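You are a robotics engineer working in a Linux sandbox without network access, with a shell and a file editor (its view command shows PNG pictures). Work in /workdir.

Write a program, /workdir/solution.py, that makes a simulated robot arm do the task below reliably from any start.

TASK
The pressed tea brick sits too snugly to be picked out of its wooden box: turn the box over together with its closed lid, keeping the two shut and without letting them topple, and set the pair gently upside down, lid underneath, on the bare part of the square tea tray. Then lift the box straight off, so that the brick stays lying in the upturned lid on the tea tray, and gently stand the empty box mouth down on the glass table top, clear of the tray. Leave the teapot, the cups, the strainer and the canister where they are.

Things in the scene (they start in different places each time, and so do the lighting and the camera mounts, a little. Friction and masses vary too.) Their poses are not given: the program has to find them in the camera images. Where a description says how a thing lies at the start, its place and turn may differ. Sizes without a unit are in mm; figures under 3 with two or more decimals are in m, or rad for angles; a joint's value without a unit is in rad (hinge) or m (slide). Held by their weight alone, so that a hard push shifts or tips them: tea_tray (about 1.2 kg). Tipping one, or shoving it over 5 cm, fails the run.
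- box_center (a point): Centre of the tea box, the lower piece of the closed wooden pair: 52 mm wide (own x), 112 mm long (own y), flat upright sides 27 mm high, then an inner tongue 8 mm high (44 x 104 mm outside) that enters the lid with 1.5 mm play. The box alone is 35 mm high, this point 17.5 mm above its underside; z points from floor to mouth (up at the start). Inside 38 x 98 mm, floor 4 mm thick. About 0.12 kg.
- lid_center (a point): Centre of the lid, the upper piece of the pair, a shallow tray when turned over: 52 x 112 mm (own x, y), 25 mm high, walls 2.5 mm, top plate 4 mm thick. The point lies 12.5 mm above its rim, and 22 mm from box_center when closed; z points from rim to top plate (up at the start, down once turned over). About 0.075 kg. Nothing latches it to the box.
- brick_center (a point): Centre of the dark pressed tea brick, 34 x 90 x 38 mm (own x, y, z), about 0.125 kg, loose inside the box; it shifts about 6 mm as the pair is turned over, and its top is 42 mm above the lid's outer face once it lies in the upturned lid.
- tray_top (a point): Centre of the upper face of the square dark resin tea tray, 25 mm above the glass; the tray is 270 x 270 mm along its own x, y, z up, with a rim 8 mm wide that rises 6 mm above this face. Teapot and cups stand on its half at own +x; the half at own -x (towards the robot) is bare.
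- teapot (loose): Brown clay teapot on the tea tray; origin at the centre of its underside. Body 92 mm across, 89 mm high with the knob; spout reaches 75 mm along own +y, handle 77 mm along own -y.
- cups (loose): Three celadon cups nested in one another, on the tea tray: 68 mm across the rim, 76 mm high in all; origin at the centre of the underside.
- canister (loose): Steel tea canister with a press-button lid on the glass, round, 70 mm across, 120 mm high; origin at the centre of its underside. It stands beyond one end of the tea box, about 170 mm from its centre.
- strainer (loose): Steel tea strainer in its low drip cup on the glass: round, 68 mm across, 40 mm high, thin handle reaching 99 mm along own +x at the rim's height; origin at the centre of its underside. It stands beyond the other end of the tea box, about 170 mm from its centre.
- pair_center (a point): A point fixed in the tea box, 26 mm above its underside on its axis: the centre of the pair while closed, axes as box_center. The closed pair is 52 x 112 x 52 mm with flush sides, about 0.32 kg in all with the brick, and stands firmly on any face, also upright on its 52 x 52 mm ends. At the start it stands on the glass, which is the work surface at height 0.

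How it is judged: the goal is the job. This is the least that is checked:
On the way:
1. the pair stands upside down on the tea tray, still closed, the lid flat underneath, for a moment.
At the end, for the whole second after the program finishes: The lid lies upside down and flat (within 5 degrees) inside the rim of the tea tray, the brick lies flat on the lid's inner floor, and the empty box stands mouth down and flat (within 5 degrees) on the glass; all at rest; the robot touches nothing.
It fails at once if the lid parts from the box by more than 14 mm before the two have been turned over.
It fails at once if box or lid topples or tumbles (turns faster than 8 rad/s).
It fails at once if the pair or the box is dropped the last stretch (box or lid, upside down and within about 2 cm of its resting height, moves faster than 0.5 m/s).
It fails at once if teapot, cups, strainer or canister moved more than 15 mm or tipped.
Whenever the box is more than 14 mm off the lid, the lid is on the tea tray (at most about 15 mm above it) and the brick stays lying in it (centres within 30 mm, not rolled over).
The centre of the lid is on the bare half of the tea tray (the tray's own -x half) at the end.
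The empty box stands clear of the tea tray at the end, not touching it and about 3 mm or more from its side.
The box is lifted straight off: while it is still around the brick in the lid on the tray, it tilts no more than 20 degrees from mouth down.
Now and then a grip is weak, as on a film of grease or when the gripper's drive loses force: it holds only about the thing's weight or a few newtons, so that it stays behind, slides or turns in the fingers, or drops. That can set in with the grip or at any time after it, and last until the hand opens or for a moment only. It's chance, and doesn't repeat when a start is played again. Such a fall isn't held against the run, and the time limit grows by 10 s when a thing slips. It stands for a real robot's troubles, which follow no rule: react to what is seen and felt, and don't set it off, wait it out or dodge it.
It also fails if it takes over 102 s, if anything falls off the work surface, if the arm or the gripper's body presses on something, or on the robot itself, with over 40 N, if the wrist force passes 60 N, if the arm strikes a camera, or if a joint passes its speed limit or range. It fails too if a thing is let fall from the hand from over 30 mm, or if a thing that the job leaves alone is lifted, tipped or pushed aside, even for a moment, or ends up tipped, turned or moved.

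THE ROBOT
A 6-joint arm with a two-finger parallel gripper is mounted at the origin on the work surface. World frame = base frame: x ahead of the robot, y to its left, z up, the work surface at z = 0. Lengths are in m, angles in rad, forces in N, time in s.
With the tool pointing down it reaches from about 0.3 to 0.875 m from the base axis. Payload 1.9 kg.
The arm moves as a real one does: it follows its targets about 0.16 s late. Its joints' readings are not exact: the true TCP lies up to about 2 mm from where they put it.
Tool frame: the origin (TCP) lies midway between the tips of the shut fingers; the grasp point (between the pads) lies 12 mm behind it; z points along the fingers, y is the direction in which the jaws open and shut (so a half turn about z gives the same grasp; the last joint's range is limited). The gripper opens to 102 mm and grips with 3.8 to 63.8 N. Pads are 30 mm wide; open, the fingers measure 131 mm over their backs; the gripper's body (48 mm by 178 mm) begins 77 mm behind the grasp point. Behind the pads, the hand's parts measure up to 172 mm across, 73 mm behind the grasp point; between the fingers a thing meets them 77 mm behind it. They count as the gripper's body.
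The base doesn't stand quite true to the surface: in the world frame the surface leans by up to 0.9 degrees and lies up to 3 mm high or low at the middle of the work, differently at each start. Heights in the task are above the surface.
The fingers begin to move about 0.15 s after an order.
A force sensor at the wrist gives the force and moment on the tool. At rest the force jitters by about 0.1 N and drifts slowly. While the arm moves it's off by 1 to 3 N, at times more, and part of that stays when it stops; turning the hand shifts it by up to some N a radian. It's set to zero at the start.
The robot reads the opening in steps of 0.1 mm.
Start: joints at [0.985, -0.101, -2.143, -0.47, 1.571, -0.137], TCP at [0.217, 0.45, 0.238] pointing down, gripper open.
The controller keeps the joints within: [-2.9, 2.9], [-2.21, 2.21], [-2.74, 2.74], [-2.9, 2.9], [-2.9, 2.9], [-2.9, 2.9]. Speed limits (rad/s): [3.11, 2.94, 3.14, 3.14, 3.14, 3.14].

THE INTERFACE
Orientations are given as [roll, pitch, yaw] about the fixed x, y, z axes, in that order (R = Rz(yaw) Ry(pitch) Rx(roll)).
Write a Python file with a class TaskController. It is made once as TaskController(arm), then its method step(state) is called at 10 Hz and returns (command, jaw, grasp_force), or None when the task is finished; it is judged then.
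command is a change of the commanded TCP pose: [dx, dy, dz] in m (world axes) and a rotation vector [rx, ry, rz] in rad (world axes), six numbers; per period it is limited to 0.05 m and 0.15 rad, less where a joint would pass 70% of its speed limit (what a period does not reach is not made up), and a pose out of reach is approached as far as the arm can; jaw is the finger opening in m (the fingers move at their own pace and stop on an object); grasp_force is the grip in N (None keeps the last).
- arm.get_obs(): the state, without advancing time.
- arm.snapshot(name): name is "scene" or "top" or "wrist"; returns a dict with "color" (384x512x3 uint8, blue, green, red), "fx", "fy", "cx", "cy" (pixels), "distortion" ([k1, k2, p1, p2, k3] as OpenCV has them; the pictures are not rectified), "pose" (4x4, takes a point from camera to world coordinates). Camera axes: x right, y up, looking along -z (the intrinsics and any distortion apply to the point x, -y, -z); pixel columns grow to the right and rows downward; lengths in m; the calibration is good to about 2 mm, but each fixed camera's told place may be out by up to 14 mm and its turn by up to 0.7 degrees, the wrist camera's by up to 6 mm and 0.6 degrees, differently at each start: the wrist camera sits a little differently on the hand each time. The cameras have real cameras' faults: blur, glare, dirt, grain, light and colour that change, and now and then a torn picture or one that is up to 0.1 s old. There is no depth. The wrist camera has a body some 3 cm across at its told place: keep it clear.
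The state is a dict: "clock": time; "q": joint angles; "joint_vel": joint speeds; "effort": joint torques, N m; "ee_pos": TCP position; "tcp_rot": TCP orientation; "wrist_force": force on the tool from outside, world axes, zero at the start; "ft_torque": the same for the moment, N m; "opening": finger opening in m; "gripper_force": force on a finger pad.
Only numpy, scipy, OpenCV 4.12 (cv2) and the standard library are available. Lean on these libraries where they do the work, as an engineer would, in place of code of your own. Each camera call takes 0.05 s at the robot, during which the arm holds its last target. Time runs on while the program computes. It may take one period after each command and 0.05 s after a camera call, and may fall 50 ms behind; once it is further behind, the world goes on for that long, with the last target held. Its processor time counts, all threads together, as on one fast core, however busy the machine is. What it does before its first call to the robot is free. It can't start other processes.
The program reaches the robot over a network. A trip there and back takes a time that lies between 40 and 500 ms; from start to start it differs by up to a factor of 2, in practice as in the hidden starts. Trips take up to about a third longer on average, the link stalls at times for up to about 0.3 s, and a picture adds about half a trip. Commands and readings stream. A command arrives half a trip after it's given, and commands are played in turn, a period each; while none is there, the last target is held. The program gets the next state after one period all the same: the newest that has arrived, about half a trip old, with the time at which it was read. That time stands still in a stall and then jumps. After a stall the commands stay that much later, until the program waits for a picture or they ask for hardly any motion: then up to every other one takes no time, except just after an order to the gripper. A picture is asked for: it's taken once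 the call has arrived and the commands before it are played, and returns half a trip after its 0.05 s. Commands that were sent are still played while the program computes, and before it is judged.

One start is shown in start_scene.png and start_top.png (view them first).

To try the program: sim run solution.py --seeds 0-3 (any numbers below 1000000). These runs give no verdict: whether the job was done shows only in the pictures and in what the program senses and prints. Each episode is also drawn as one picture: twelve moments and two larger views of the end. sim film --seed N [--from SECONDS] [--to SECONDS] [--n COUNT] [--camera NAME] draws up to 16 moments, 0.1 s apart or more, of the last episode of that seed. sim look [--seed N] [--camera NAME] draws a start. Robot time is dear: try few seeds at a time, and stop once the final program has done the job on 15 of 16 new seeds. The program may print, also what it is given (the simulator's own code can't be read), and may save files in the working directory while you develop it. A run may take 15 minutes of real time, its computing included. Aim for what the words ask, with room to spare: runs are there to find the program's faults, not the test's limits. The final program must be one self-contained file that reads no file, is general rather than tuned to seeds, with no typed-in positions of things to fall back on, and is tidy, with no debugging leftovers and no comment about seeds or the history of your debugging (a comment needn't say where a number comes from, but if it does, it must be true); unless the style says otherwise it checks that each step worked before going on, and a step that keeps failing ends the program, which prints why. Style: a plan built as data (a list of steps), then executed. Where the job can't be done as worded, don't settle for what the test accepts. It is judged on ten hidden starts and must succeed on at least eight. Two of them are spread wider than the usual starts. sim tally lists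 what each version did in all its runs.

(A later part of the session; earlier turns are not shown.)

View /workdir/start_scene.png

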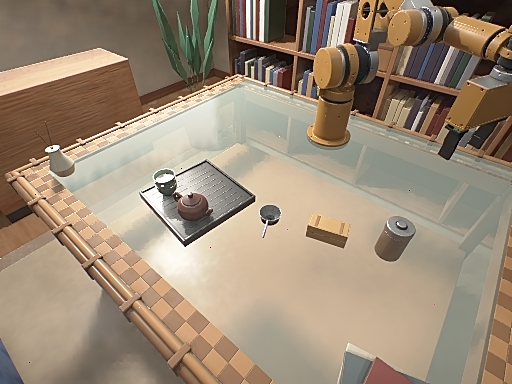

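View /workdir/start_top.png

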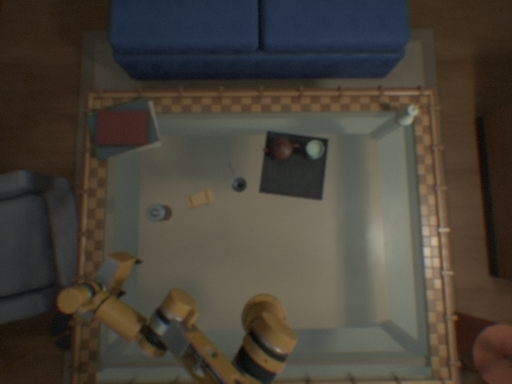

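```bash
cd /workdir; cat > dev/an.py <<'E'
import pickle,numpy as np
from scipy.spatial.transform import Rotation as Rot
np.set_printoptions(precision=1,suppress=True,linewidth=200)
log,pics=pickle.load(open('data/explore.pkl','rb'))
for i,l in enumerate(log):
    if l['tag'] in('close','lift','down','touch','open') or i%6==0:
        e=(Rot.from_euler('xyz',l['tcp_rot'])*Rot.from_rotvec(l['cr']).inv()).as_rotvec()
        print(i,l['tag'],f"{l['clock']:.2f} cz {l['cp'][2]*1e3:.1f}",(l['ee_pos']-l['cp'])*1e3,np.degrees(e),'F',l['wrist_force'],'T',l['ft_torque']*100,f"{l['opening']*1e3:.1f} {l['gripper_force']:.1f}")
E
python3 dev/an.py | cut -c1-150 | head -230
```

```bash
cd /workdir; python3 dev/an.py | cut -c1-150 | tail -n +231 | head -80; cat > dev/kin.py <<'E'
import pickle,numpy as np
from scipy.spatial.transform import Rotation as Rot
from scipy.optimize import least_squares
np.set_printoptions(precision=4,suppress=True,linewidth=200)
log,pics=pickle.load(open('data/explore.pkl','rb'))
Q=np.array([l['q'] for l in log]);P=np.array([l['ee_pos'] for l in log]);R=Rot.from_euler('xyz',[l['tcp_rot'] for l in log])
print(Q.min(0),Q.max(0))
import itertools
def rz(a):return Rot.from_rotvec(np.outer(a,[0,0,1]))
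def ry(a):return Rot.from_rotvec(np.outer(a,[0,1,0]))
def rx(a):return Rot.from_rotvec(np.outer(a,[1,0,0]))
best=[]
for s5,s6 in itertools.product((1,-1),(1,-1)):
    R1=rz(Q[:,0]);R2=R1*ry(Q[:,1]);R3=R1*ry(Q[:,1]-Q[:,2]);R4=R1*ry(Q[:,1]-Q[:,2]+Q[:,3]);R5=R4*rz(s5*Q[:,4])
    for ax,f in (('x',rx),('y',ry)):
        R6=R5*f(s6*Q[:,5]); D=R6.inv()*R; err=(D*D.mean().inv()).magnitude().max()
        print(s5,s6,ax,err)
        if err<.02:
            print(D.mean().as_matrix())
            A=np.concatenate([np.tile([[0],[0],[1.]],(len(Q),1,1)),R1.as_matrix()[:,:,:2],R2.as_matrix()[:,:,::2],R3.as_matrix()[:,:,::2],R4.as_matrix()[:,:,::2],R5.as_matrix()[:,:,:2]],2).reshape(-1,11)
            x=np.linalg.lstsq(A,P.ravel(),rcond=None)[0];print(x,np.abs(A@x-P.ravel()).max())
for t,c,s,o in pics:
    if c=='wrist':
        T=np.eye(4);T[:3,:3]=Rot.from_euler('xyz',o['tcp_rot']).as_matrix();T[:3,3]=o['ee_pos'];M=np.linalg.inv(T)@s['pose']
        print(t,M[:3,3],Rot.from_matrix(M[:3,:3]).as_rotvec(),o['q'])
E
python3 dev/kin.py
```

```text
0  0.00 cz 237.8 [-1.1  0.8  0. ] [-0.   0.  -0.1] F [0. 0. 0.] T [-0.6  0.1  0.5] 102.0 0.0
6  0.56 cz 235.9 [-32.4  23.7   1.9] [ 0.  -0.  -1.7] F [-0.6  0.1  0.4] T [-0.3  1.4 -0.9] 102.0 0.0
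12  1.16 cz 232.0 [-56.5  41.3   3.8] [ 0.1 -0.1 -3.2] F [ 0.3  0.7 -0.5] T [ 0.   0.5 -1.1] 102.0 0.0
18  1.74 cz 227.1 [-69.9  50.    3.6] [ 0.  -0.  -3.9] F [ 1.  -1.5  0.7] T [-0.   1.  -0.1] 102.0 0.0
24  2.34 cz 222.4 [-64.5  45.9   3.5] [ 0.  -0.  -3.7] F [ 0.5  0.5 -0.9] T [-2.   0.1  0.9] 102.0 0.0
30  2.95 cz 219.0 [-42.   29.7   2.7] [ 0.1 -0.1 -2.4] F [-0.6 -0.6 -1. ] T [-1.8 -0.4  0.4] 102.0 0.0
36  3.56 cz 218.0 [-6.8  5.2  0.8] [ 0.1 -0.  -0.4] F [-0.6  0.3 -0.1] T [-2.2 -2.2  0.2] 102.0 0.0
42  4.35 cz 178.6 [ 0.2  0.5 39.7] [0.1 0.  0. ] F [-0.8 -0.2 -0.4] T [-1.8  3.4  1. ] 102.0 0.0
48  4.95 cz 118.0 [-0.6  0.3 12.2] [ 0.1  0.3 -0. ] F [-1.4  0.3 -1.4] T [-2.1  0.6  1.8] 102.0 0.0
54  5.76 cz 113.5 [ 0.3 11.4  5.3] [-7.2 -0.1  0.1] F [0.1 0.4 0.1] T [ 1.3 -0.1  0.5] 102.0 0.0
60  6.37 cz 98.9 [ 0.7 20.7  9.3] [-14.6  -0.1   0. ] F [-0.4  1.  -0.3] T [-27.3   1.3   0.3] 102.0 0.0
66  6.97 cz 92.2 [-0.3  3.8  1.5] [-3.4  0.1 -0.1] F [-0.   0.3 -0.5] T [-61.4   1.8   1.1] 102.0 0.0
72  7.94 cz 86.4 [ 0.2 -5.3  6.3] [ 0.1 -0.  -0. ] F [-0.3 -0.2 -0. ] T [-62.5   0.5  -0.8] 102.0 0.0
78  8.53 cz 53.8 [  0.3 -20.6  21.4] [ 0.1  0.  -0. ] F [-0.1 -0.6 -0.2] T [-62.8   1.1  -0.7] 102.0 0.0
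84  9.14 cz 24.2 [  0.2 -14.1  15. ] [0.1 0.  0. ] F [ 0.2 -0.5 -0.2] T [-62.4   1.8  -0.6] 102.0 0.0
90  9.73 cz 21.5 [-0.1  0.2  0.6] [ 0.1  0.  -0. ] F [-0.2 -0.3 -0. ] T [-62.1   0.5  -0.1] 102.0 0.0
91 close 9.82 cz 21.5 [0.  0.2 0.7] [ 0.1  0.  -0. ] F [-0.2 -0.2 -0.1] T [-62.2   1.8  -0.2] 102.0 0.0
92 close 10.32 cz 21.5 [0.2 0.4 0.6] [ 0.1 -0.  -0. ] F [-0.4 -0.2 -0. ] T [-62.9   1.4  -0.3] 102.0 0.0
93 close 10.43 cz 21.5 [0.3 0.4 0.6] [ 0.1 -0.  -0. ] F [-0.3 -0.3 -0. ] T [-63.    1.7   0.1] 102.0 0.0
94 close 10.53 cz 21.5 [0.3 0.4 0.6] [ 0.1 -0.  -0. ] F [-0.3 -0.2 -0.1] T [-62.1   0.7  -1.6] 93.6 0.0
95 close 10.62 cz 21.5 [0.3 0.4 0.6] [ 0.1 -0.  -0. ] F [-0.2 -0.2 -0.2] T [-62.6   1.6  -0.9] 67.0 0.0
96 close 10.72 cz 21.5 [0.3 0.4 0.6] [ 0.1 -0.  -0. ] F [ 0.2 -0.4 -1. ] T [-75.4   1.9  -4.9] 52.1 19.9
97 close 10.82 cz 21.5 [0.3 0.4 0.6] [ 0.1 -0.  -0. ] F [ 0.1 -0.6 -0.2] T [-68.8   2.1  -4.6] 52.1 19.9
98 close 10.92 cz 21.5 [0.3 0.4 0.6] [ 0.1 -0.  -0. ] F [ 0.1 -0.6 -0.3] T [-69.    1.   -5.4] 52.1 19.9
99 close 11.03 cz 21.5 [0.3 0.4 0.6] [ 0.1 -0.  -0. ] F [ 0.1 -0.5 -0.3] T [-68.4   2.4  -5. ] 52.1 19.9
100 close 11.08 cz 21.5 [0.3 0.4 0.6] [ 0.1 -0.  -0. ] F [ 0.3 -0.5 -0.4] T [-69.2   2.2  -6.2] 52.1 19.9
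101 close 11.22 cz 21.5 [0.3 0.4 0.6] [ 0.1 -0.  -0. ] F [ 0.1 -0.5 -0.3] T [-68.6   2.   -4.9] 52.1 19.9
102 close 11.32 cz 21.5 [0.3 0.4 0.6] [ 0.1 -0.  -0. ] F [ 0.1 -0.6 -0.4] T [-68.5   1.7  -4.9] 52.1 19.9
103 close 11.43 cz 21.5 [0.3 0.4 0.6] [ 0.1 -0.  -0. ] F [ 0.1 -0.5 -0.4] T [-69.5   1.8  -5.2] 52.1 19.9
104 close 11.52 cz 21.5 [0.3 0.4 0.6] [ 0.1 -0.  -0. ] F [ 0.2 -0.5 -0.4] T [-68.7   1.7  -5.8] 52.1 19.9
105 close 11.62 cz 21.5 [0.3 0.4 0.6] [ 0.1 -0.  -0. ] F [ 0.1 -0.6 -0.2] T [-69.    1.8  -6.2] 52.1 19.9
106 close 11.72 cz 21.5 [0.3 0.4 0.6] [ 0.1 -0.  -0. ] F [ 0.2 -0.5 -0.2] T [-69.6   1.1  -5.8] 52.1 19.9
107 close 11.82 cz 21.5 [0.3 0.4 0.6] [ 0.1 -0.  -0. ] F [ 0.1 -0.6 -0.4] T [-68.9   1.3  -5.6] 52.1 19.9
108 close 11.93 cz 21.5 [0.3 0.4 0.6] [ 0.1 -0.  -0. ] F [ 0.2 -0.5 -0.3] T [-69.7   1.5  -5.4] 52.1 19.9
109 close 12.02 cz 21.5 [0.3 0.4 0.6] [ 0.1 -0.  -0. ] F [ 0.1 -0.5 -0.3] T [-69.7   1.5  -5.1] 52.1 19.9
110 lift 12.12 cz 22.8 [ 0.3  0.4 -0.7] [ 0.1 -0.  -0. ] F [ 0.1 -0.4 -0.3] T [-69.7   0.9  -5.1] 52.1 19.9
111 lift 12.42 cz 25.7 [ 0.3  0.4 -3.6] [ 0.1 -0.  -0. ] F [ 0.2 -0.5 -0.3] T [-69.3   1.6  -5.1] 52.1 19.9
112 lift 12.52 cz 29.3 [ 0.3  0.4 -7.2] [ 0.1 -0.  -0. ] F [ 0.2 -0.5 -0.4] T [-68.9   1.9  -5.3] 52.1 19.9
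113 lift 12.62 cz 32.3 [ 0.2  0.4 -9.9] [ 0.1  0.  -0. ] F [-0.1 -0.5 -3.4] T [-108.     1.1   -1.1] 52.1 19.9
114 lift 12.72 cz 33.5 [ 0.1  0.3 -9.1] [ 0.1  0.1 -0. ] F [ 0.   0.2 -3.2] T [-108.6    1.3   -1.1] 52.1 19.9
115 lift 12.82 cz 33.5 [ 0.4  0.3 -5.6] [ 0.1 -0.  -0. ] F [-0.6 -0.2 -3.1] T [-106.4    1.    -0.6] 52.1 19.9
116 lift 12.92 cz 33.5 [ 0.7  0.3 -1.8] [ 0.  -0.1 -0. ] F [ 0.6  0.1 -3.1] T [-104.9    1.2   -1.8] 52.1 19.9
117 lift 12.99 cz 33.5 [ 0.8  0.3 -0. ] [ 0.  -0.1 -0. ] F [ 0. -0. -3.] T [-104.2    0.8   -1.6] 52.1 19.9
118 lift 13.12 cz 33.5 [0.5 0.3 0.6] [ 0.1 -0.  -0. ] F [-0.4 -0.3 -3. ] T [-106.     1.5   -1.8] 52.1 19.9
120 carry 13.52 cz 33.6 [ 3.4 -0.1  0.2] [ 0.1  0.  -0. ] F [-0.2 -0.2 -3.2] T [-107.7    0.9   -0.3] 52.1 19.9
126 carry 14.12 cz 35.2 [26.6 -3.8 -0.5] [ 0.1  0.  -0. ] F [-0.9  0.  -3.1] T [-106.2   -0.1   -2.3] 52.1 19.9
132 carry 14.72 cz 37.7 [38.3 -5.6 -0.7] [ 0.1 -0.   0. ] F [-0.9 -0.2 -2.6] T [-107.4    0.2   -2.8] 52.1 19.9
138 carry 15.31 cz 40.2 [35.2 -4.8 -0.5] [ 0.1 -0.   0. ] F [-0.9 -0.2 -3. ] T [-106.1    1.8   -0.9] 52.1 19.9
144 carry 15.91 cz 41.5 [15.2 -1.7  0.1] [ 0.1 -0.   0. ] F [-0.2 -0.2 -3.3] T [-106.1    2.     0.1] 52.1 19.9
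150 turn 16.51 cz 54.0 [  0.4   1.2 -10.8] [11.8  0.1 -0.2] F [-0.8 -0.6 -3.2] T [-106.3    0.8   -1.2] 52.1 19.9
156 turn 17.12 cz 66.5 [ 0.1  1.7 -3.1] [ 4.8 -0.1  0.1] F [ 0.2  0.4 -2.6] T [-54.8   0.5   0.7] 52.1 19.9
162 turn 17.90 cz 66.2 [0.2 0.9 0.6] [ 3.8  0.  -0. ] F [-0.2 -0.1 -3.3] T [-45.7   0.   -1.6] 52.1 19.9
168 turn 18.52 cz 64.4 [0.1 3.1 1.4] [14.6  0.1 -0. ] F [ 0.8 -0.6 -2.5] T [-17.2  -0.2  -1.4] 52.1 19.9
174 turn 19.11 cz 62.3 [0.2 3.9 2. ] [14.9  0.  -0.1] F [-0.3  0.2 -3.2] T [51.9 -1.2  0.5] 52.1 19.9
180 turn 19.72 cz 61.5 [0.2 2.3 1.1] [ 3.2 -0.   0. ] F [-0.1  0.2 -3.4] T [99.1  0.3  1.4] 52.1 19.9
184 down 20.12 cz 61.0 [0.3 0.5 1.3] [ 0.2 -0.  -0. ] F [-0.3 -0.2 -3.6] T [103.7  -0.2   2.4] 52.1 19.9
185 down 20.61 cz 60.5 [0.3 0.3 1.6] [ 0.1 -0.  -0. ] F [-0.3  0.1 -3.3] T [104.1   1.1   1.9] 52.1 19.9
186 down 20.71 cz 60.0 [0.3 0.3 2. ] [ 0.1 -0.  -0. ] F [-0.4 -0.2 -3.4] T [103.9  -0.    2.4] 52.1 19.9
187 down 20.80 cz 59.5 [0.1 0.3 2.2] [0.1 0.  0. ] F [-0.3 -0.1 -3.6] T [103.8  -0.    1.5] 52.1 19.9
188 down 20.91 cz 59.0 [-0.1  0.3  2.1] [0.  0.1 0. ] F [-0.1 -0.1 -3.5] T [103.5   0.5   1.1] 52.1 19.9
189 down 21.00 cz 58.5 [0.1 0.4 2.2] [0.1 0.  0. ] F [-0.1  0.1 -3.5] T [104.6   0.1   0.7] 52.1 19.9
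190 down 21.10 cz 58.0 [0.3 0.4 2.3] [0.1 0.  0. ] F [-0.3 -0.1 -3.4] T [105.   -0.    1.8] 52.1 19.9
191 down 21.20 cz 57.5 [0.4 0.5 2.4] [ 0.1 -0.   0. ] F [ 0.1  0.  -3.4] T [104.7  -0.4   2.5] 52.1 19.9
192 down 21.30 cz 57.0 [0.5 0.5 2.5] [ 0.1 -0.   0. ] F [-0.2 -0.2 -3.3] T [102.5   0.3   1.6] 52.1 19.9
193 down 21.41 cz 56.5 [0.6 0.6 2.5] [ 0.1 -0.   0. ] F [-0.  -0.2 -3.3] T [102.7   0.9   2.2] 52.1 19.9
194 down 21.51 cz 56.0 [0.6 0.6 2.5] [ 0.1 -0.   0. ] F [ 0.  -0.  -3.2] T [103.6  -1.1   0.4] 52.1 19.9
195 down 21.61 cz 55.5 [0.4 0.5 2.4] [ 0.1 -0.   0. ] F [-0.3 -0.3 -3.4] T [104.2   0.8   1.4] 52.1 19.9
196 down 21.71 cz 55.0 [0.3 0.5 2.3] [ 0.1 -0.   0. ] F [ 0.1 -0.1 -3.3] T [104.1  -0.2   0.6] 52.1 19.9
197 down 21.80 cz 54.5 [0.3 0.5 2.4] [ 0.1 -0.   0. ] F [ 0.  -0.3 -3.3] T [104.2  -0.1   1. ] 52.1 19.9
198 down 21.90 cz 54.0 [0.3 0.4 2.4] [ 0.1 -0.   0. ] F [ 0.1  0.1 -3.4] T [104.   -0.1   1.6] 52.1 19.9
199 down 22.01 cz 53.5 [0.3 0.4 2.3] [ 0.1 -0.   0. ] F [-0.   0.  -3.3] T [104.1  -0.    1.6] 52.1 19.9
200 down 22.11 cz 53.0 [0.3 0.4 2.3] [ 0.1 -0.   0. ] F [ 0.1 -0.3 -3.5] T [104.    0.2   0.9] 52.1 19.9
201 down 22.20 cz 52.5 [0.3 0.4 2.4] [ 0.1 -0.   0. ] F [-0.1 -0.1 -3.5] T [104.8  -0.7   1.5] 52.1 19.9
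202 down 22.31 cz 52.0 [0.3 0.4 2.3] [ 0.1 -0.   0. ] F [-0.2  0.1 -3.2] T [104.3  -0.2   1.2] 52.1 19.9
203 down 22.41 cz 51.5 [0.3 0.4 2.3] [ 0.1 -0.   0. ] F [-0.3  0.1 -3.1] T [103.9   0.8   2.4] 52.1 19.9
204 down 22.51 cz 51.0 [0.4 0.4 2.4] [ 0.1 -0.   0. ] F [-1.  -0.  -0.5] T [68.4  6.9 -6.7] 52.1 19.9
205 down 22.61 cz 50.5 [0.8 0.4 2.8] [ 0.  -0.1  0. ] F [-1.7 -0.5  3.5] T [ 10.4  19.1 -20.5] 52.0 19.9
206 touch 22.70 cz 50.5 [1.1 0.4 2.8] [ 0.  -0.2  0.1] F [-2.9 -0.2  7.8] T [-47.3  30.  -35.8] 52.0 19.9
207 touch 22.81 cz 50.5 [1.5 0.4 2.7] [ 0.  -0.3  0.1] F [-3.7 -0.  11.3] T [-99.6  41.  -48.7] 52.0 19.9
208 touch 22.91 cz 50.5 [1.9 0.4 2.7] [-0.  -0.3  0.1] F [-4.3  0.1 14.5] T [-143.    49.2  -58. ] 52.0 19.9
209 touch 23.00 cz 50.5 [2.  0.4 2.7] [-0.  -0.4  0.1] F [-4.4 -0.2 15.2] T [-152.7   49.5  -62. ] 52.0 19.9
210 touch 23.10 cz 50.5 [2.  0.4 2.7] [-0.  -0.4  0.1] F [-5.2 -0.1 16. ] T [-164.7   62.9  -70.6] 52.0 19.9
211 touch 23.21 cz 50.5 [2.  0.4 2.7] [-0.  -0.4  0.1] F [-5.2 -0.2 16. ] T [-164.3   64.9  -71.7] 52.0 19.9
212 touch 23.30 cz 50.5 [2.1 0.4 2.7] [-0.  -0.4  0.1] F [-5.1 -0.2 15.9] T [-164.6   65.3  -73.3] 52.0 19.9
213 touch 23.41 cz 50.5 [2.1 0.4 2.7] [-0.  -0.4  0.1] F [-5.2 -0.1 15.9] T [-163.4   65.5  -72.8] 52.0 19.9
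214 touch 23.50 cz 50.5 [2.1 0.4 2.7] [-0.  -0.4  0.1] F [-5.1 -0.2 15.8] T [-165.    65.1  -71.1] 52.0 19.9
215 touch 23.60 cz 50.5 [2.1 0.4 2.7] [-0.  -0.4  0.1] F [-5.2 -0.2 15.9] T [-163.6   66.7  -72.2] 52.0 19.9
216 touch 23.71 cz 50.5 [2.  0.4 2.7] [-0.  -0.4  0.1] F [-5.2 -0.2 15.8] T [-163.9   64.7  -72.5] 52.0 19.9
217 touch 23.81 cz 50.5 [2.  0.4 2.7] [-0.  -0.4  0.1] F [-5.2 -0.1 16. ] T [-163.6   64.4  -72.6] 52.0 19.9
218 open 23.90 cz 50.5 [2.  0.4 2.7] [-0.  -0.4  0.1] F [-5.1 -0.1 16. ] T [-164.4   65.8  -72. ] 52.0 19.9
219 open 24.20 cz 50.5 [2.  0.4 2.7] [-0.  -0.4  0.1] F [-5.1 -0.1 15.9] T [-164.5   65.3  -73.1] 52.0 19.9
220 open 24.29 cz 50.5 [2.1 0.4 2.7] [-0.  -0.4  0.1] F [-5.3 -0.1 15.9] T [-164.3   64.8  -72.5] 52.0 19.9
221 open 24.38 cz 50.5 [1.3 0.8 1.8] [ 0.1 -0.2  0. ] F [0.  0.7 0.1] T [62.4  1.2  1.1] 58.5 0.0
222 open 24.50 cz 50.5 [0.9 0.6 0.9] [ 0.1 -0.1  0. ] F [-0.1 -0.2 -0.5] T [61.9  1.5  0.9] 84.7 0.0
223 open 24.60 cz 50.5 [0.7 0.5 0.8] [ 0.1 -0.1  0. ] F [ 0.1 -0.2 -0.3] T [61.   0.2  1.1] 89.4 0.0
224 open 24.70 cz 50.5 [0.6 0.5 0.7] [ 0.1 -0.1  0. ] F [ 0.2 -0.3 -0.5] T [60.4  1.1  0.8] 89.9 0.0
225 open 24.80 cz 50.5 [0.4 0.4 0.5] [ 0.1 -0.   0. ] F [-0.1 -0.3 -0.6] T [61.1  2.1  0.2] 90.0 0.0
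226 open 24.90 cz 50.5 [0.3 0.4 0.5] [ 0.1 -0.   0. ] F [-0.1 -0.1 -0.6] T [60.9 -0.   0.9] 90.0 0.0
227 open 25.00 cz 50.5 [0.3 0.4 0.5] [ 0.1 -0.   0. ] F [-0.1 -0.1 -0.6] T [62.3  0.9  0.3] 90.0 0.0
228 open 25.09 cz 50.5 [0.2 0.4 0.5] [ 0.1 -0.   0. ] F [-0.1 -0.1 -0.6] T [61.9  0.4  1.3] 90.0 0.0
229 open 25.19 cz 50.5 [0.2 0.4 0.4] [ 0.1 -0.   0. ] F [-0.2 -0.  -0.7] T [61.7  0.9  1. ] 90.0 0.0
230 open 25.30 cz 50.5 [0.2 0.4 0.4] [ 0.1 -0.   0. ] F [-0.1  0.1 -0.6] T [61.3  1.5  0.6] 90.0 0.0
231 open 25.40 cz 50.5 [0.2 0.4 0.4] [ 0.1 -0.   0. ] F [-0.1 -0.  -0.7] T [60.9  0.5  1.4] 90.0 0.0
234 swing 25.90 cz 51.2 [-0.1 -0.5 -0.5] [-4.6  0.1  0. ] F [-0.  -0.2 -0.3] T [61.1  0.4 -0.1] 90.0 0.0
240 swing 26.49 cz 54.7 [-0.6 -2.2 -2.6] [-15.4   0.2  -0. ] F [-0.4 -0.  -0.8] T [46.3 -0.   0.8] 90.0 0.0
246 swing 27.10 cz 57.0 [-0.3 -1.2 -1. ] [-6.4  0.1 -0. ] F [ 0.4 -0.2 -1. ] T [7.5 0.2 1. ] 90.0 0.0
252 swing 27.89 cz 56.7 [0.2 0.5 0.9] [-2.1 -0.   0. ] F [-0.2 -0.3 -0.7] T [-0.8  0.3  0.4] 90.0 0.0
258 swing 28.49 cz 53.4 [0.4 0.3 3.2] [-14.8  -0.    0. ] F [-0.   0.6 -0.2] T [-15.2   1.1  -0.2] 90.0 0.0
264 swing 29.09 cz 50.6 [ 0.6 -0.6  2.2] [-9.5 -0.1 -0. ] F [ 0.  -0.4  0.1] T [-50.9   1.6  -0.8] 90.0 0.0
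270 close 29.68 cz 50.5 [0.3 0.5 0.9] [-0.  -0.1  0. ] F [0.2 0.1 0. ] T [-62.1   1.3  -1.3] 90.0 0.0
271 close 30.20 cz 50.5 [0.3 0.4 0.6] [ 0.1 -0.  -0. ] F [-0.  -0.2  0.3] T [-63.1   1.5  -1.1] 90.0 0.0
272 close 30.30 cz 50.5 [0.3 0.4 0.6] [ 0.1 -0.  -0. ] F [-0.  -0.1  0.3] T [-62.6   1.5  -0.5] 90.0 0.0
273 close 30.39 cz 50.5 [0.3 0.4 0.6] [ 0.1 -0.  -0. ] F [ 0.1 -0.1  0.2] T [-61.7   0.6  -1.2] 83.5 0.0
274 close 30.50 cz 50.5 [0.3 0.4 0.6] [ 0.1 -0.  -0. ] F [ 0.  -0.1  0.2] T [-62.4   1.3  -0.6] 55.1 0.0
275 close 30.59 cz 50.5 [0.3 0.4 0.6] [ 0.1 -0.  -0. ] F [-0.7 -0.4  0.5] T [-60.1   6.5   8.9] 52.1 19.9
276 close 30.70 cz 50.5 [0.3 0.4 0.6] [ 0.1 -0.  -0. ] F [-0.5 -0.2  0.4] T [-61.3   4.5   4.7] 52.1 19.9
277 close 30.79 cz 50.5 [0.3 0.4 0.6] [ 0.1 -0.  -0. ] F [-0.5 -0.1  0.4] T [-62.2   3.9   5.5] 52.1 19.9
278 close 30.89 cz 50.5 [0.3 0.4 0.6] [ 0.1 -0.  -0. ] F [-0.4 -0.2  0.4] T [-59.9   4.6   6.6] 52.1 19.9
279 close 30.99 cz 50.5 [0.3 0.4 0.6] [ 0.1 -0.  -0. ] F [-0.6 -0.2  0.4] T [-62.6   3.9   6.1] 52.1 19.9
280 close 31.10 cz 50.5 [0.3 0.4 0.6] [ 0.1 -0.  -0. ] F [-0.6 -0.2  0.3] T [-61.2   4.2   5.5] 52.1 19.9
281 close 31.18 cz 50.5 [0.3 0.4 0.6] [ 0.1 -0.  -0. ] F [-0.5 -0.1  0.3] T [-61.4   3.3   5.6] 52.1 19.9
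282 close 31.30 cz 50.5 [0.3 0.4 0.6] [ 0.1 -0.  -0. ] F [-0.5 -0.2  0.4] T [-61.8   3.8   5.2] 52.1 19.9
283 close 31.40 cz 50.5 [0.3 0.4 0.6] [ 0.1 -0.  -0. ] F [-0.5 -0.1  0.4] T [-61.1   4.3   6. ] 52.1 19.9
284 close 31.50 cz 50.5 [0.3 0.4 0.6] [ 0.1 -0.  -0. ] F [-0.5 -0.1  0.4] T [-61.1   3.6   5.9] 52.1 19.9
285 close 31.60 cz 50.5 [0.3 0.4 0.6] [ 0.1 -0.  -0. ] F [-0.5 -0.2  0.4] T [-60.5   4.4   6.6] 52.1 19.9
286 close 31.70 cz 50.5 [0.3 0.4 0.6] [ 0.1 -0.  -0. ] F [-0.5 -0.1  0.3] T [-60.2   4.1   5.5] 52.1 19.9
287 close 31.79 cz 50.5 [0.3 0.4 0.6] [ 0.1 -0.  -0. ] F [-0.5 -0.1  0.3] T [-61.1   3.7   6.6] 52.1 19.9
288 close 31.89 cz 50.5 [0.3 0.4 0.6] [ 0.1 -0.  -0. ] F [-0.4 -0.2  0.3] T [-60.8   4.6   4.1] 52.1 19.9
294 carry 32.72 cz 79.7 [  0.1   0.3 -20.8] [0.1 0.1 0. ] F [ 0.3  0.1 -2.8] T [-104.9    0.5   -2.6] 52.1 19.9
300 carry 33.32 cz 95.5 [ 1.   3.5 -2.4] [ 0.1 -0.  -0. ] F [-0.1 -0.9 -2.1] T [-102.3    0.6   -0.9] 52.1 19.9
306 carry 33.91 cz 95.0 [ 7.9 28.7  1. ] [ 0.1 -0.  -0. ] F [-0.   0.5 -3.7] T [-103.5   -0.3   -1.8] 52.1 19.9
312 carry 34.51 cz 94.1 [11.3 45.2  0.7] [ 0.1  0.1 -0. ] F [-0.1  0.6 -2.4] T [-103.3    0.3   -2. ] 52.1 19.9
318 carry 35.12 cz 93.1 [12.4 48.8  0.9] [ 0.1  0.  -0.1] F [-0.1 -0.4 -2.8] T [-104.8    0.9   -2.3] 52.1 19.9
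324 carry 35.72 cz 92.2 [11.1 41.6  1.2] [ 0.1 -0.  -0.1] F [ 0.5 -0.6 -2.7] T [-104.7    1.4   -1.7] 52.1 19.9
330 carry 36.32 cz 91.6 [ 6.3 23.3  0.8] [ 0.1 -0.  -0. ] F [ 0.6  0.  -3.1] T [-105.7    1.6   -1.4] 52.1 19.9
336 carry 36.92 cz 91.5 [0.5 1.3 0.6] [ 0.1 -0.  -0. ] F [-0.5 -0.4 -2.8] T [-104.2    1.3   -0.8] 52.1 19.9
342 turn 37.90 cz 90.2 [-0.1  1.3  1. ] [10.1  0.1 -0.1] F [ 0.1 -0.  -3.1] T [-102.3    2.    -1.4] 52.1 19.9
348 turn 38.50 cz 87.3 [-0.   2.6  1.9] [16.2  0.1  0. ] F [-0.1 -0.2 -2.3] T [-54.4   0.6  -0.4] 52.1 19.9
354 turn 39.09 cz 85.6 [0.2 1.5 1.3] [4.9 0.  0.1] F [ 0.   0.1 -2.5] T [ 4.7 -0.5 -0. ] 52.1 19.9
360 turn 39.70 cz 70.1 [ 1.   1.4 12.7] [14.7 -0.2 -0.1] F [-0.7 -0.4 -3. ] T [30.9  0.3  1. ] 52.1 19.9
366 turn 40.31 cz 57.5 [-0.2  1.8  4.2] [7.4 0.2 0. ] F [-0.1  0.1 -3.8] T [93.3 -0.3  2.1] 52.1 19.9
371 down 40.80 cz 57.0 [0.4 0.1 1.7] [ 0.2 -0.1 -0. ] F [-0.3  0.1 -3. ] T [103.2   0.4   2.3] 52.1 19.9
372 down 41.31 cz 56.5 [0.3 0.3 1.7] [ 0.1 -0.   0. ] F [-0.1 -0.2 -3.3] T [105.2   0.6   0.9] 52.1 19.9
373 down 41.40 cz 56.0 [0.3 0.4 2.1] [ 0.1 -0.   0. ] F [-0.2 -0.1 -3.4] T [104.3   0.7   1.1] 52.1 19.9
374 down 41.51 cz 55.5 [0.3 0.4 2.3] [ 0.1 -0.   0. ] F [-0.4 -0.2 -3.4] T [104.5  -0.    1.7] 52.1 19.9
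375 down 41.61 cz 55.0 [0.3 0.4 2.3] [ 0.1 -0.   0. ] F [ 0.1  0.  -3.3] T [105.7  -0.4   1.5] 52.1 19.9
376 down 41.70 cz 54.5 [0.2 0.4 2.3] [ 0.1 -0.   0. ] F [-0.6 -0.3 -3.5] T [105.1   0.1   1.1] 52.1 19.9
377 down 41.80 cz 54.0 [0.2 0.4 2.3] [ 0.1 -0.   0. ] F [-0.1 -0.3 -3.3] T [104.5   1.2   1.5] 52.1 19.9
378 down 41.91 cz 53.5 [0.3 0.4 2.3] [ 0.1 -0.   0. ] F [-0.3 -0.3 -3.1] T [104.2   1.    1.5] 52.1 19.9
379 down 42.01 cz 53.0 [0.3 0.4 2.3] [ 0.1 -0.   0. ] F [-0.3 -0.1 -3.2] T [104.4   0.6   0.4] 52.1 19.9
380 down 42.10 cz 52.5 [0.3 0.4 2.3] [ 0.1 -0.   0. ] F [-0.1 -0.3 -3.2] T [105.    1.2   0.9] 52.1 19.9
381 down 42.21 cz 52.0 [0.3 0.4 2.3] [ 0.1 -0.   0. ] F [-0.4 -0.4 -3.5] T [104.1   0.6   1.6] 52.1 19.9
382 down 42.30 cz 51.5 [0.3 0.4 2.3] [ 0.1 -0.   0. ] F [-0.1 -0.2 -3.4] T [104.2   0.7   1.3] 52.1 19.9
383 down 42.41 cz 51.0 [0.3 0.4 2.3] [ 0.1 -0.   0. ] F [ 0.1  0.2 -3.4] T [104.6   0.6   2. ] 52.1 19.9
384 down 42.51 cz 50.5 [0.3 0.4 2.3] [ 0.1 -0.   0. ] F [-0.  -0.3 -3.6] T [104.7   0.2   1.8] 52.1 19.9
385 down 42.61 cz 50.0 [0.3 0.4 2.3] [ 0.1 -0.   0. ] F [-0.1 -0.  -3.4] T [104.7   0.8   1.3] 52.1 19.9
386 down 42.71 cz 49.5 [0.3 0.4 2.3] [ 0.1 -0.   0. ] F [-0.2 -0.1 -3.4] T [106.2  -0.3   2. ] 52.1 19.9
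387 down 42.80 cz 49.0 [0.3 0.4 2.3] [ 0.1 -0.   0. ] F [ 0.1 -0.1 -3.4] T [105.2   0.1   1.4] 52.1 19.9
388 down 42.90 cz 48.5 [0.3 0.4 2.3] [ 0.1 -0.   0. ] F [-0.  -0.  -3.4] T [104.4   0.8   1.8] 52.1 19.9
389 down 43.01 cz 48.0 [0.3 0.4 2.3] [ 0.1 -0.   0. ] F [-0.4 -0.1 -3.7] T [105.   -0.    1.6] 52.1 19.9
390 down 43.11 cz 47.5 [0.3 0.4 2.3] [ 0.1 -0.   0. ] F [-0.  -0.2 -3.6] T [104.4  -0.7   1.3] 52.1 19.9
391 down 43.21 cz 47.0 [0.3 0.4 2.3] [ 0.1 -0.   0. ] F [ 0.  -0.1 -3.1] T [103.9   0.8   1.7] 52.1 19.9
392 down 43.31 cz 46.5 [0.3 0.4 2.3] [ 0.1 -0.   0. ] F [-0.3  0.  -2.9] T [104.5   0.6   1.4] 52.1 19.9
393 down 43.40 cz 46.0 [0.3 0.4 2.3] [ 0.1 -0.   0. ] F [-0.4 -0.4 -3.1] T [104.9   0.7   1. ] 52.1 19.9
394 down 43.51 cz 45.5 [0.3 0.4 2.3] [ 0.1 -0.   0. ] F [-0.2 -0.3 -3.2] T [104.6  -0.4   1.1] 52.1 19.9
395 down 43.60 cz 45.0 [0.3 0.4 2.3] [ 0.1 -0.   0. ] F [ 0.  -0.1 -3.2] T [104.3   0.4   2. ] 52.1 19.9
396 down 43.71 cz 44.5 [0.3 0.4 2.3] [ 0.1 -0.   0. ] F [-0.4 -0.4 -3.4] T [104.9   0.8   0.5] 52.1 19.9
397 down 43.81 cz 44.0 [0.3 0.4 2.3] [ 0.1 -0.   0. ] F [-0.5 -0.1 -3.3] T [104.4   1.    0.8] 52.1 19.9
398 down 43.91 cz 43.5 [0.3 0.4 2.3] [ 0.1 -0.   0. ] F [-0.4  0.1 -3.5] T [104.3   1.6   1.5] 52.1 19.9
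399 down 44.01 cz 43.0 [0.3 0.4 2.3] [ 0.1 -0.   0. ] F [-0.3 -0.  -3.3] T [104.2   0.6   1.4] 52.1 19.9
400 down 44.10 cz 42.5 [0.3 0.4 2.3] [ 0.1 -0.   0. ] F [-0.3  0.  -3.3] T [104.9   1.    1. ] 52.1 19.9
401 down 44.21 cz 42.0 [0.3 0.4 2.3] [ 0.1 -0.   0. ] F [-0.3  0.  -3.4] T [105.    0.2   1.1] 52.1 19.9
402 down 44.30 cz 41.5 [0.3 0.4 2.3] [ 0.1 -0.   0. ] F [-0.   0.  -3.3] T [104.7   0.3   1.9] 52.1 19.9
403 down 44.41 cz 41.0 [0.3 0.4 2.3] [ 0.1 -0.   0. ] F [-0.1 -0.  -3.3] T [104.7   0.9   1.2] 52.1 19.9
404 down 44.51 cz 40.5 [0.3 0.4 2.3] [ 0.1 -0.   0. ] F [-0.3 -0.1 -3.3] T [104.    1.1   2.1] 52.1 19.9
405 down 44.61 cz 40.0 [0.3 0.4 2.3] [ 0.1 -0.   0. ] F [-0.4 -0.  -3.3] T [104.9   1.7   1.8] 52.1 19.9
406 down 44.71 cz 39.5 [0.3 0.4 2.3] [ 0.1 -0.   0. ] F [-0.1 -0.3 -3.5] T [104.5   0.5   0.7] 52.1 19.9
407 down 44.81 cz 39.0 [0.3 0.4 2.3] [ 0.1 -0.   0. ] F [ 0.3  0.1 -3.5] T [105.6   0.5   2. ] 52.1 19.9
408 down 44.91 cz 38.5 [0.3 0.4 2.3] [ 0.1 -0.   0. ] F [-0.3 -0.1 -3.3] T [105.4   0.7   0.7] 52.1 19.9
409 down 45.00 cz 38.0 [0.3 0.3 2.5] [ 0.1 -0.   0. ] F [-0.9  0.2 -1.3] T [75.3  3.7 -5.7] 52.1 19.9
410 down 45.11 cz 37.5 [0.5 0.2 2.9] [ 0.  -0.1 -0. ] F [-1.1  0.6  1.3] T [ 42.5   3.8 -11.4] 52.1 19.9
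411 down 45.20 cz 37.0 [0.6 0.1 3.2] [-0.  -0.1 -0. ] F [-1.6  1.2  4.4] T [  8.2   5.2 -16.6] 52.1 19.9
412 touch 45.31 cz 37.0 [ 0.7 -0.1  3.2] [-0.1 -0.2 -0. ] F [-1.9  1.5  7.2] T [-24.4   5.2 -22.4] 52.1 19.9
413 touch 45.41 cz 37.0 [ 0.8 -0.3  3.1] [-0.2 -0.2 -0. ] F [-2.3  2.1  9.2] T [-49.8   7.  -28.9] 52.1 19.9
414 touch 45.49 cz 37.0 [ 0.9 -0.4  3.1] [-0.2 -0.3 -0.1] F [-2.6  2.4 11. ] T [-69.6   6.5 -31.1] 52.1 19.9
415 touch 45.61 cz 37.0 [ 1.  -0.5  3.1] [-0.2 -0.3 -0.1] F [-3.   2.3 11.7] T [-81.5   8.6 -35.5] 52.1 19.8
416 touch 45.71 cz 37.0 [ 1.  -0.5  3. ] [-0.2 -0.3 -0.1] F [-3.1  2.6 11.7] T [-79.1  12.1 -38.9] 52.1 19.8
417 touch 45.81 cz 37.0 [ 1.  -0.6  3.1] [-0.2 -0.3 -0.1] F [-3.   2.6 11.6] T [-78.9  13.1 -38. ] 52.1 19.8
418 touch 45.91 cz 37.0 [ 1.  -0.6  3.1] [-0.2 -0.3 -0.1] F [-3.   2.6 11.7] T [-78.9  12.8 -37.3] 52.1 19.8
419 touch 45.99 cz 37.0 [ 1.  -0.6  3.1] [-0.2 -0.3 -0.1] F [-3.1  2.5 11.6] T [-79.9  11.7 -37.5] 52.1 19.8
420 touch 46.11 cz 37.0 [ 1.  -0.6  3.1] [-0.2 -0.3 -0.1] F [-2.9  2.6 11.6] T [-79.1  12.  -38.5] 52.1 19.8
421 touch 46.21 cz 37.0 [ 1.  -0.6  3.1] [-0.2 -0.3 -0.1] F [-3.1  2.5 11.6] T [-79.2  11.7 -37.6] 52.1 19.8
422 touch 46.31 cz 37.0 [ 1.  -0.6  3.1] [-0.2 -0.3 -0.1] F [-3.   2.5 11.5] T [-79.3  11.8 -38. ] 52.1 19.8
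423 touch 46.41 cz 37.0 [ 1.  -0.5  3.1] [-0.2 -0.3 -0.1] F [-3.1  2.5 11.6] T [-79.5  11.6 -36. ] 52.1 19.8
424 open 46.51 cz 37.0 [ 1.  -0.6  3.1] [-0.2 -0.3 -0.1] F [-3.   2.5 11.6] T [-79.   11.2 -37.7] 52.1 19.8
425 open 46.79 cz 37.0 [ 1.  -0.6  3.1] [-0.2 -0.3 -0.1] F [-3.1  2.6 11.7] T [-79.3  12.  -38.2] 52.1 19.8
426 open 46.90 cz 37.0 [ 1.  -0.6  3.1] [-0.2 -0.3 -0.1] F [-3.1  2.4 11.6] T [-78.6  11.9 -37.8] 52.1 19.8
427 open 47.00 cz 37.0 [0.9 0.2 1.6] [ 0.  -0.2 -0. ] F [-0.8  0.5 -1. ] T [67.5  4.8 -0.3] 60.4 0.0
428 open 47.08 cz 37.0 [0.6 0.3 1. ] [ 0.  -0.1 -0. ] F [-0.  -0.2 -0.3] T [60.6  0.7  1.3] 72.4 0.0
429 open 47.20 cz 37.0 [0.5 0.3 0.8] [ 0.1 -0.1 -0. ] F [ 0.1 -0.  -0.6] T [61.   1.3  0.4] 74.7 0.0
430 open 47.30 cz 37.0 [0.4 0.3 0.7] [ 0.1 -0.1 -0. ] F [-0.2 -0.2 -0.6] T [61.8  1.   0.8] 75.0 0.0
431 open 47.40 cz 37.0 [0.4 0.3 0.6] [ 0.1 -0.  -0. ] F [-0.3 -0.1 -0.5] T [60.2  1.7  1.5] 75.0 0.0
432 open 47.49 cz 37.0 [0.4 0.3 0.6] [ 0.1 -0.   0. ] F [-0.1 -0.2 -0.7] T [60.1  0.6  1.3] 75.0 0.0
433 open 47.60 cz 37.0 [0.4 0.3 0.6] [ 0.1 -0.   0. ] F [-0.2 -0.1 -0.6] T [61.   1.3  0. ] 75.0 0.0
434 open 47.70 cz 37.0 [0.4 0.3 0.5] [ 0.1 -0.   0. ] F [-0.1 -0.2 -0.5] T [61.2  1.5  1.1] 75.0 0.0
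435 open 47.80 cz 37.0 [0.4 0.3 0.5] [ 0.1 -0.   0. ] F [-0.2 -0.3 -0.6] T [61.4  1.5  1. ] 75.0 0.0
436 open 47.90 cz 37.0 [0.4 0.3 0.5] [ 0.1 -0.   0. ] F [-0.2 -0.1 -0.4] T [61.8  0.1  1.4] 75.0 0.0
437 open 48.00 cz 37.0 [0.3 0.4 0.5] [ 0.1 -0.   0. ] F [-0.1 -0.3 -0.6] T [61.5  0.5  1.6] 75.0 0.0
438 swing 48.10 cz 38.2 [ 0.2  0.3 -0.8] [-0.5  0.   0. ] F [-0.2 -0.3 -0.6] T [62.3  0.5 -0. ] 75.0 0.0
444 swing 48.89 cz 80.4 [  0.1  -1.2 -30.7] [-13.4   0.3   0.2] F [-0.6  0.4 -0.8] T [55.5  1.7  0.1] 75.0 0.0
450 swing 49.50 cz 128.8 [  0.6  -1.8 -23.4] [-11.2   0.    0.1] F [-0.6  1.  -0.1] T [19.1  0.5  0.1] 75.0 0.0
456 swing 50.08 cz 133.5 [-0.1  0.5  0.3] [-0.2 -0.  -0. ] F [-0.3 -0.3 -0.1] T [-1.5  0.8  0.8] 75.0 0.0
462 swing 51.07 cz 100.4 [ 0.8  0.1 26.6] [ 0.  -0.1  0. ] F [-0.1 -0.   0.7] T [ 0.   0.3 -0.9] 75.0 0.0
468 swing 51.67 cz 54.2 [ 0.1  0.5 23.7] [0.1 0.1 0. ] F [-0.1 -0.5 -0.3] T [-1.   1.7  0.3] 75.0 0.0
471 close 51.97 cz 49.5 [-0.3  0.8  7.3] [0.2 0.1 0. ] F [-0.  -0.8 -0.1] T [-0.2  0.9 -0.7] 75.0 0.0
472 close 52.08 cz 49.5 [-0.2  0.7  3. ] [0.2 0.1 0. ] F [-0.3 -0.1 -0.7] T [-2.2  0.4 -1. ] 75.0 0.0
473 close 52.17 cz 49.5 [-0.   0.6  1.2] [0.1 0.1 0. ] F [-0.2  0.2 -0.2] T [-0.5  0.6  0.8] 75.0 0.0
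474 close 52.27 cz 49.5 [0.3 0.4 1. ] [ 0.1 -0.   0. ] F [ 0.   0.2 -0.3] T [-0.8  0.9  0.9] 68.5 0.0
475 close 52.38 cz 49.5 [0.5 0.3 1.2] [ 0.1 -0.1  0. ] F [-0.1  0.1 -1.2] T [ 1.3 -0.6 -0.5] 52.3 19.8
476 close 52.47 cz 49.5 [0.5 0.2 1.1] [ 0.  -0.1 -0. ] F [-0.4  0.3 -0. ] T [5.4 1.9 1.2] 52.3 19.8
477 close 52.58 cz 49.5 [0.5 0.2 1. ] [ 0.  -0.1  0. ] F [ 0.   0.3 -0.1] T [-1.8 -8.7  0.9] 52.0 3.2
478 close 52.67 cz 49.5 [0.4 0.3 0.9] [ 0.1 -0.1 -0. ] F [-0.  -0.  -0.1] T [-1.7 -8.   0.7] 52.0 2.6
479 close 52.77 cz 49.5 [0.4 0.3 0.8] [ 0.1 -0.   0. ] F [ 0.2 -0.2  0. ] T [-1.4 -8.5 -0.3] 52.0 2.6
480 close 52.87 cz 49.5 [0.4 0.3 0.7] [ 0.1 -0.   0. ] F [ 0.  -0.3  0. ] T [ -1.7 -10.2   0.7] 52.0 2.6
481 close 52.97 cz 49.5 [0.3 0.3 0.7] [ 0.1 -0.  -0. ] F [ 0.3 -0.2  0.1] T [ -1.7 -11.3   0.8] 52.0 2.6
482 close 53.08 cz 49.5 [0.3 0.3 0.7] [ 0.1 -0.   0. ] F [ 0.2 -0.1  0. ] T [ -1.6 -11.1   0.7] 52.0 2.6
483 close 53.17 cz 49.5 [0.3 0.3 0.6] [ 0.1 -0.   0. ] F [ 0.1 -0.2  0. ] T [ -2.2 -10.8   0.3] 52.0 2.6
484 close 53.27 cz 49.5 [0.3 0.3 0.6] [ 0.1 -0.   0. ] F [ 0.3 -0.2  0. ] T [ -1.9 -11.9   1.1] 52.0 2.6
485 lift 53.37 cz 50.0 [0.3 0.3 0.2] [ 0.1 -0.   0. ] F [ 0.3 -0.2 -0. ] T [ -2.4 -12.8   1.3] 52.0 2.6
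486 lift 53.67 cz 51.4 [ 0.3  0.3 -1.2] [ 0.1 -0.   0. ] F [ 0.3 -0.1 -0. ] T [ -2.8 -12.9   1. ] 52.0 2.6
Exception ignored on flushing sys.stdout:
BrokenPipeError: [Errno 32] Broken pipe
```

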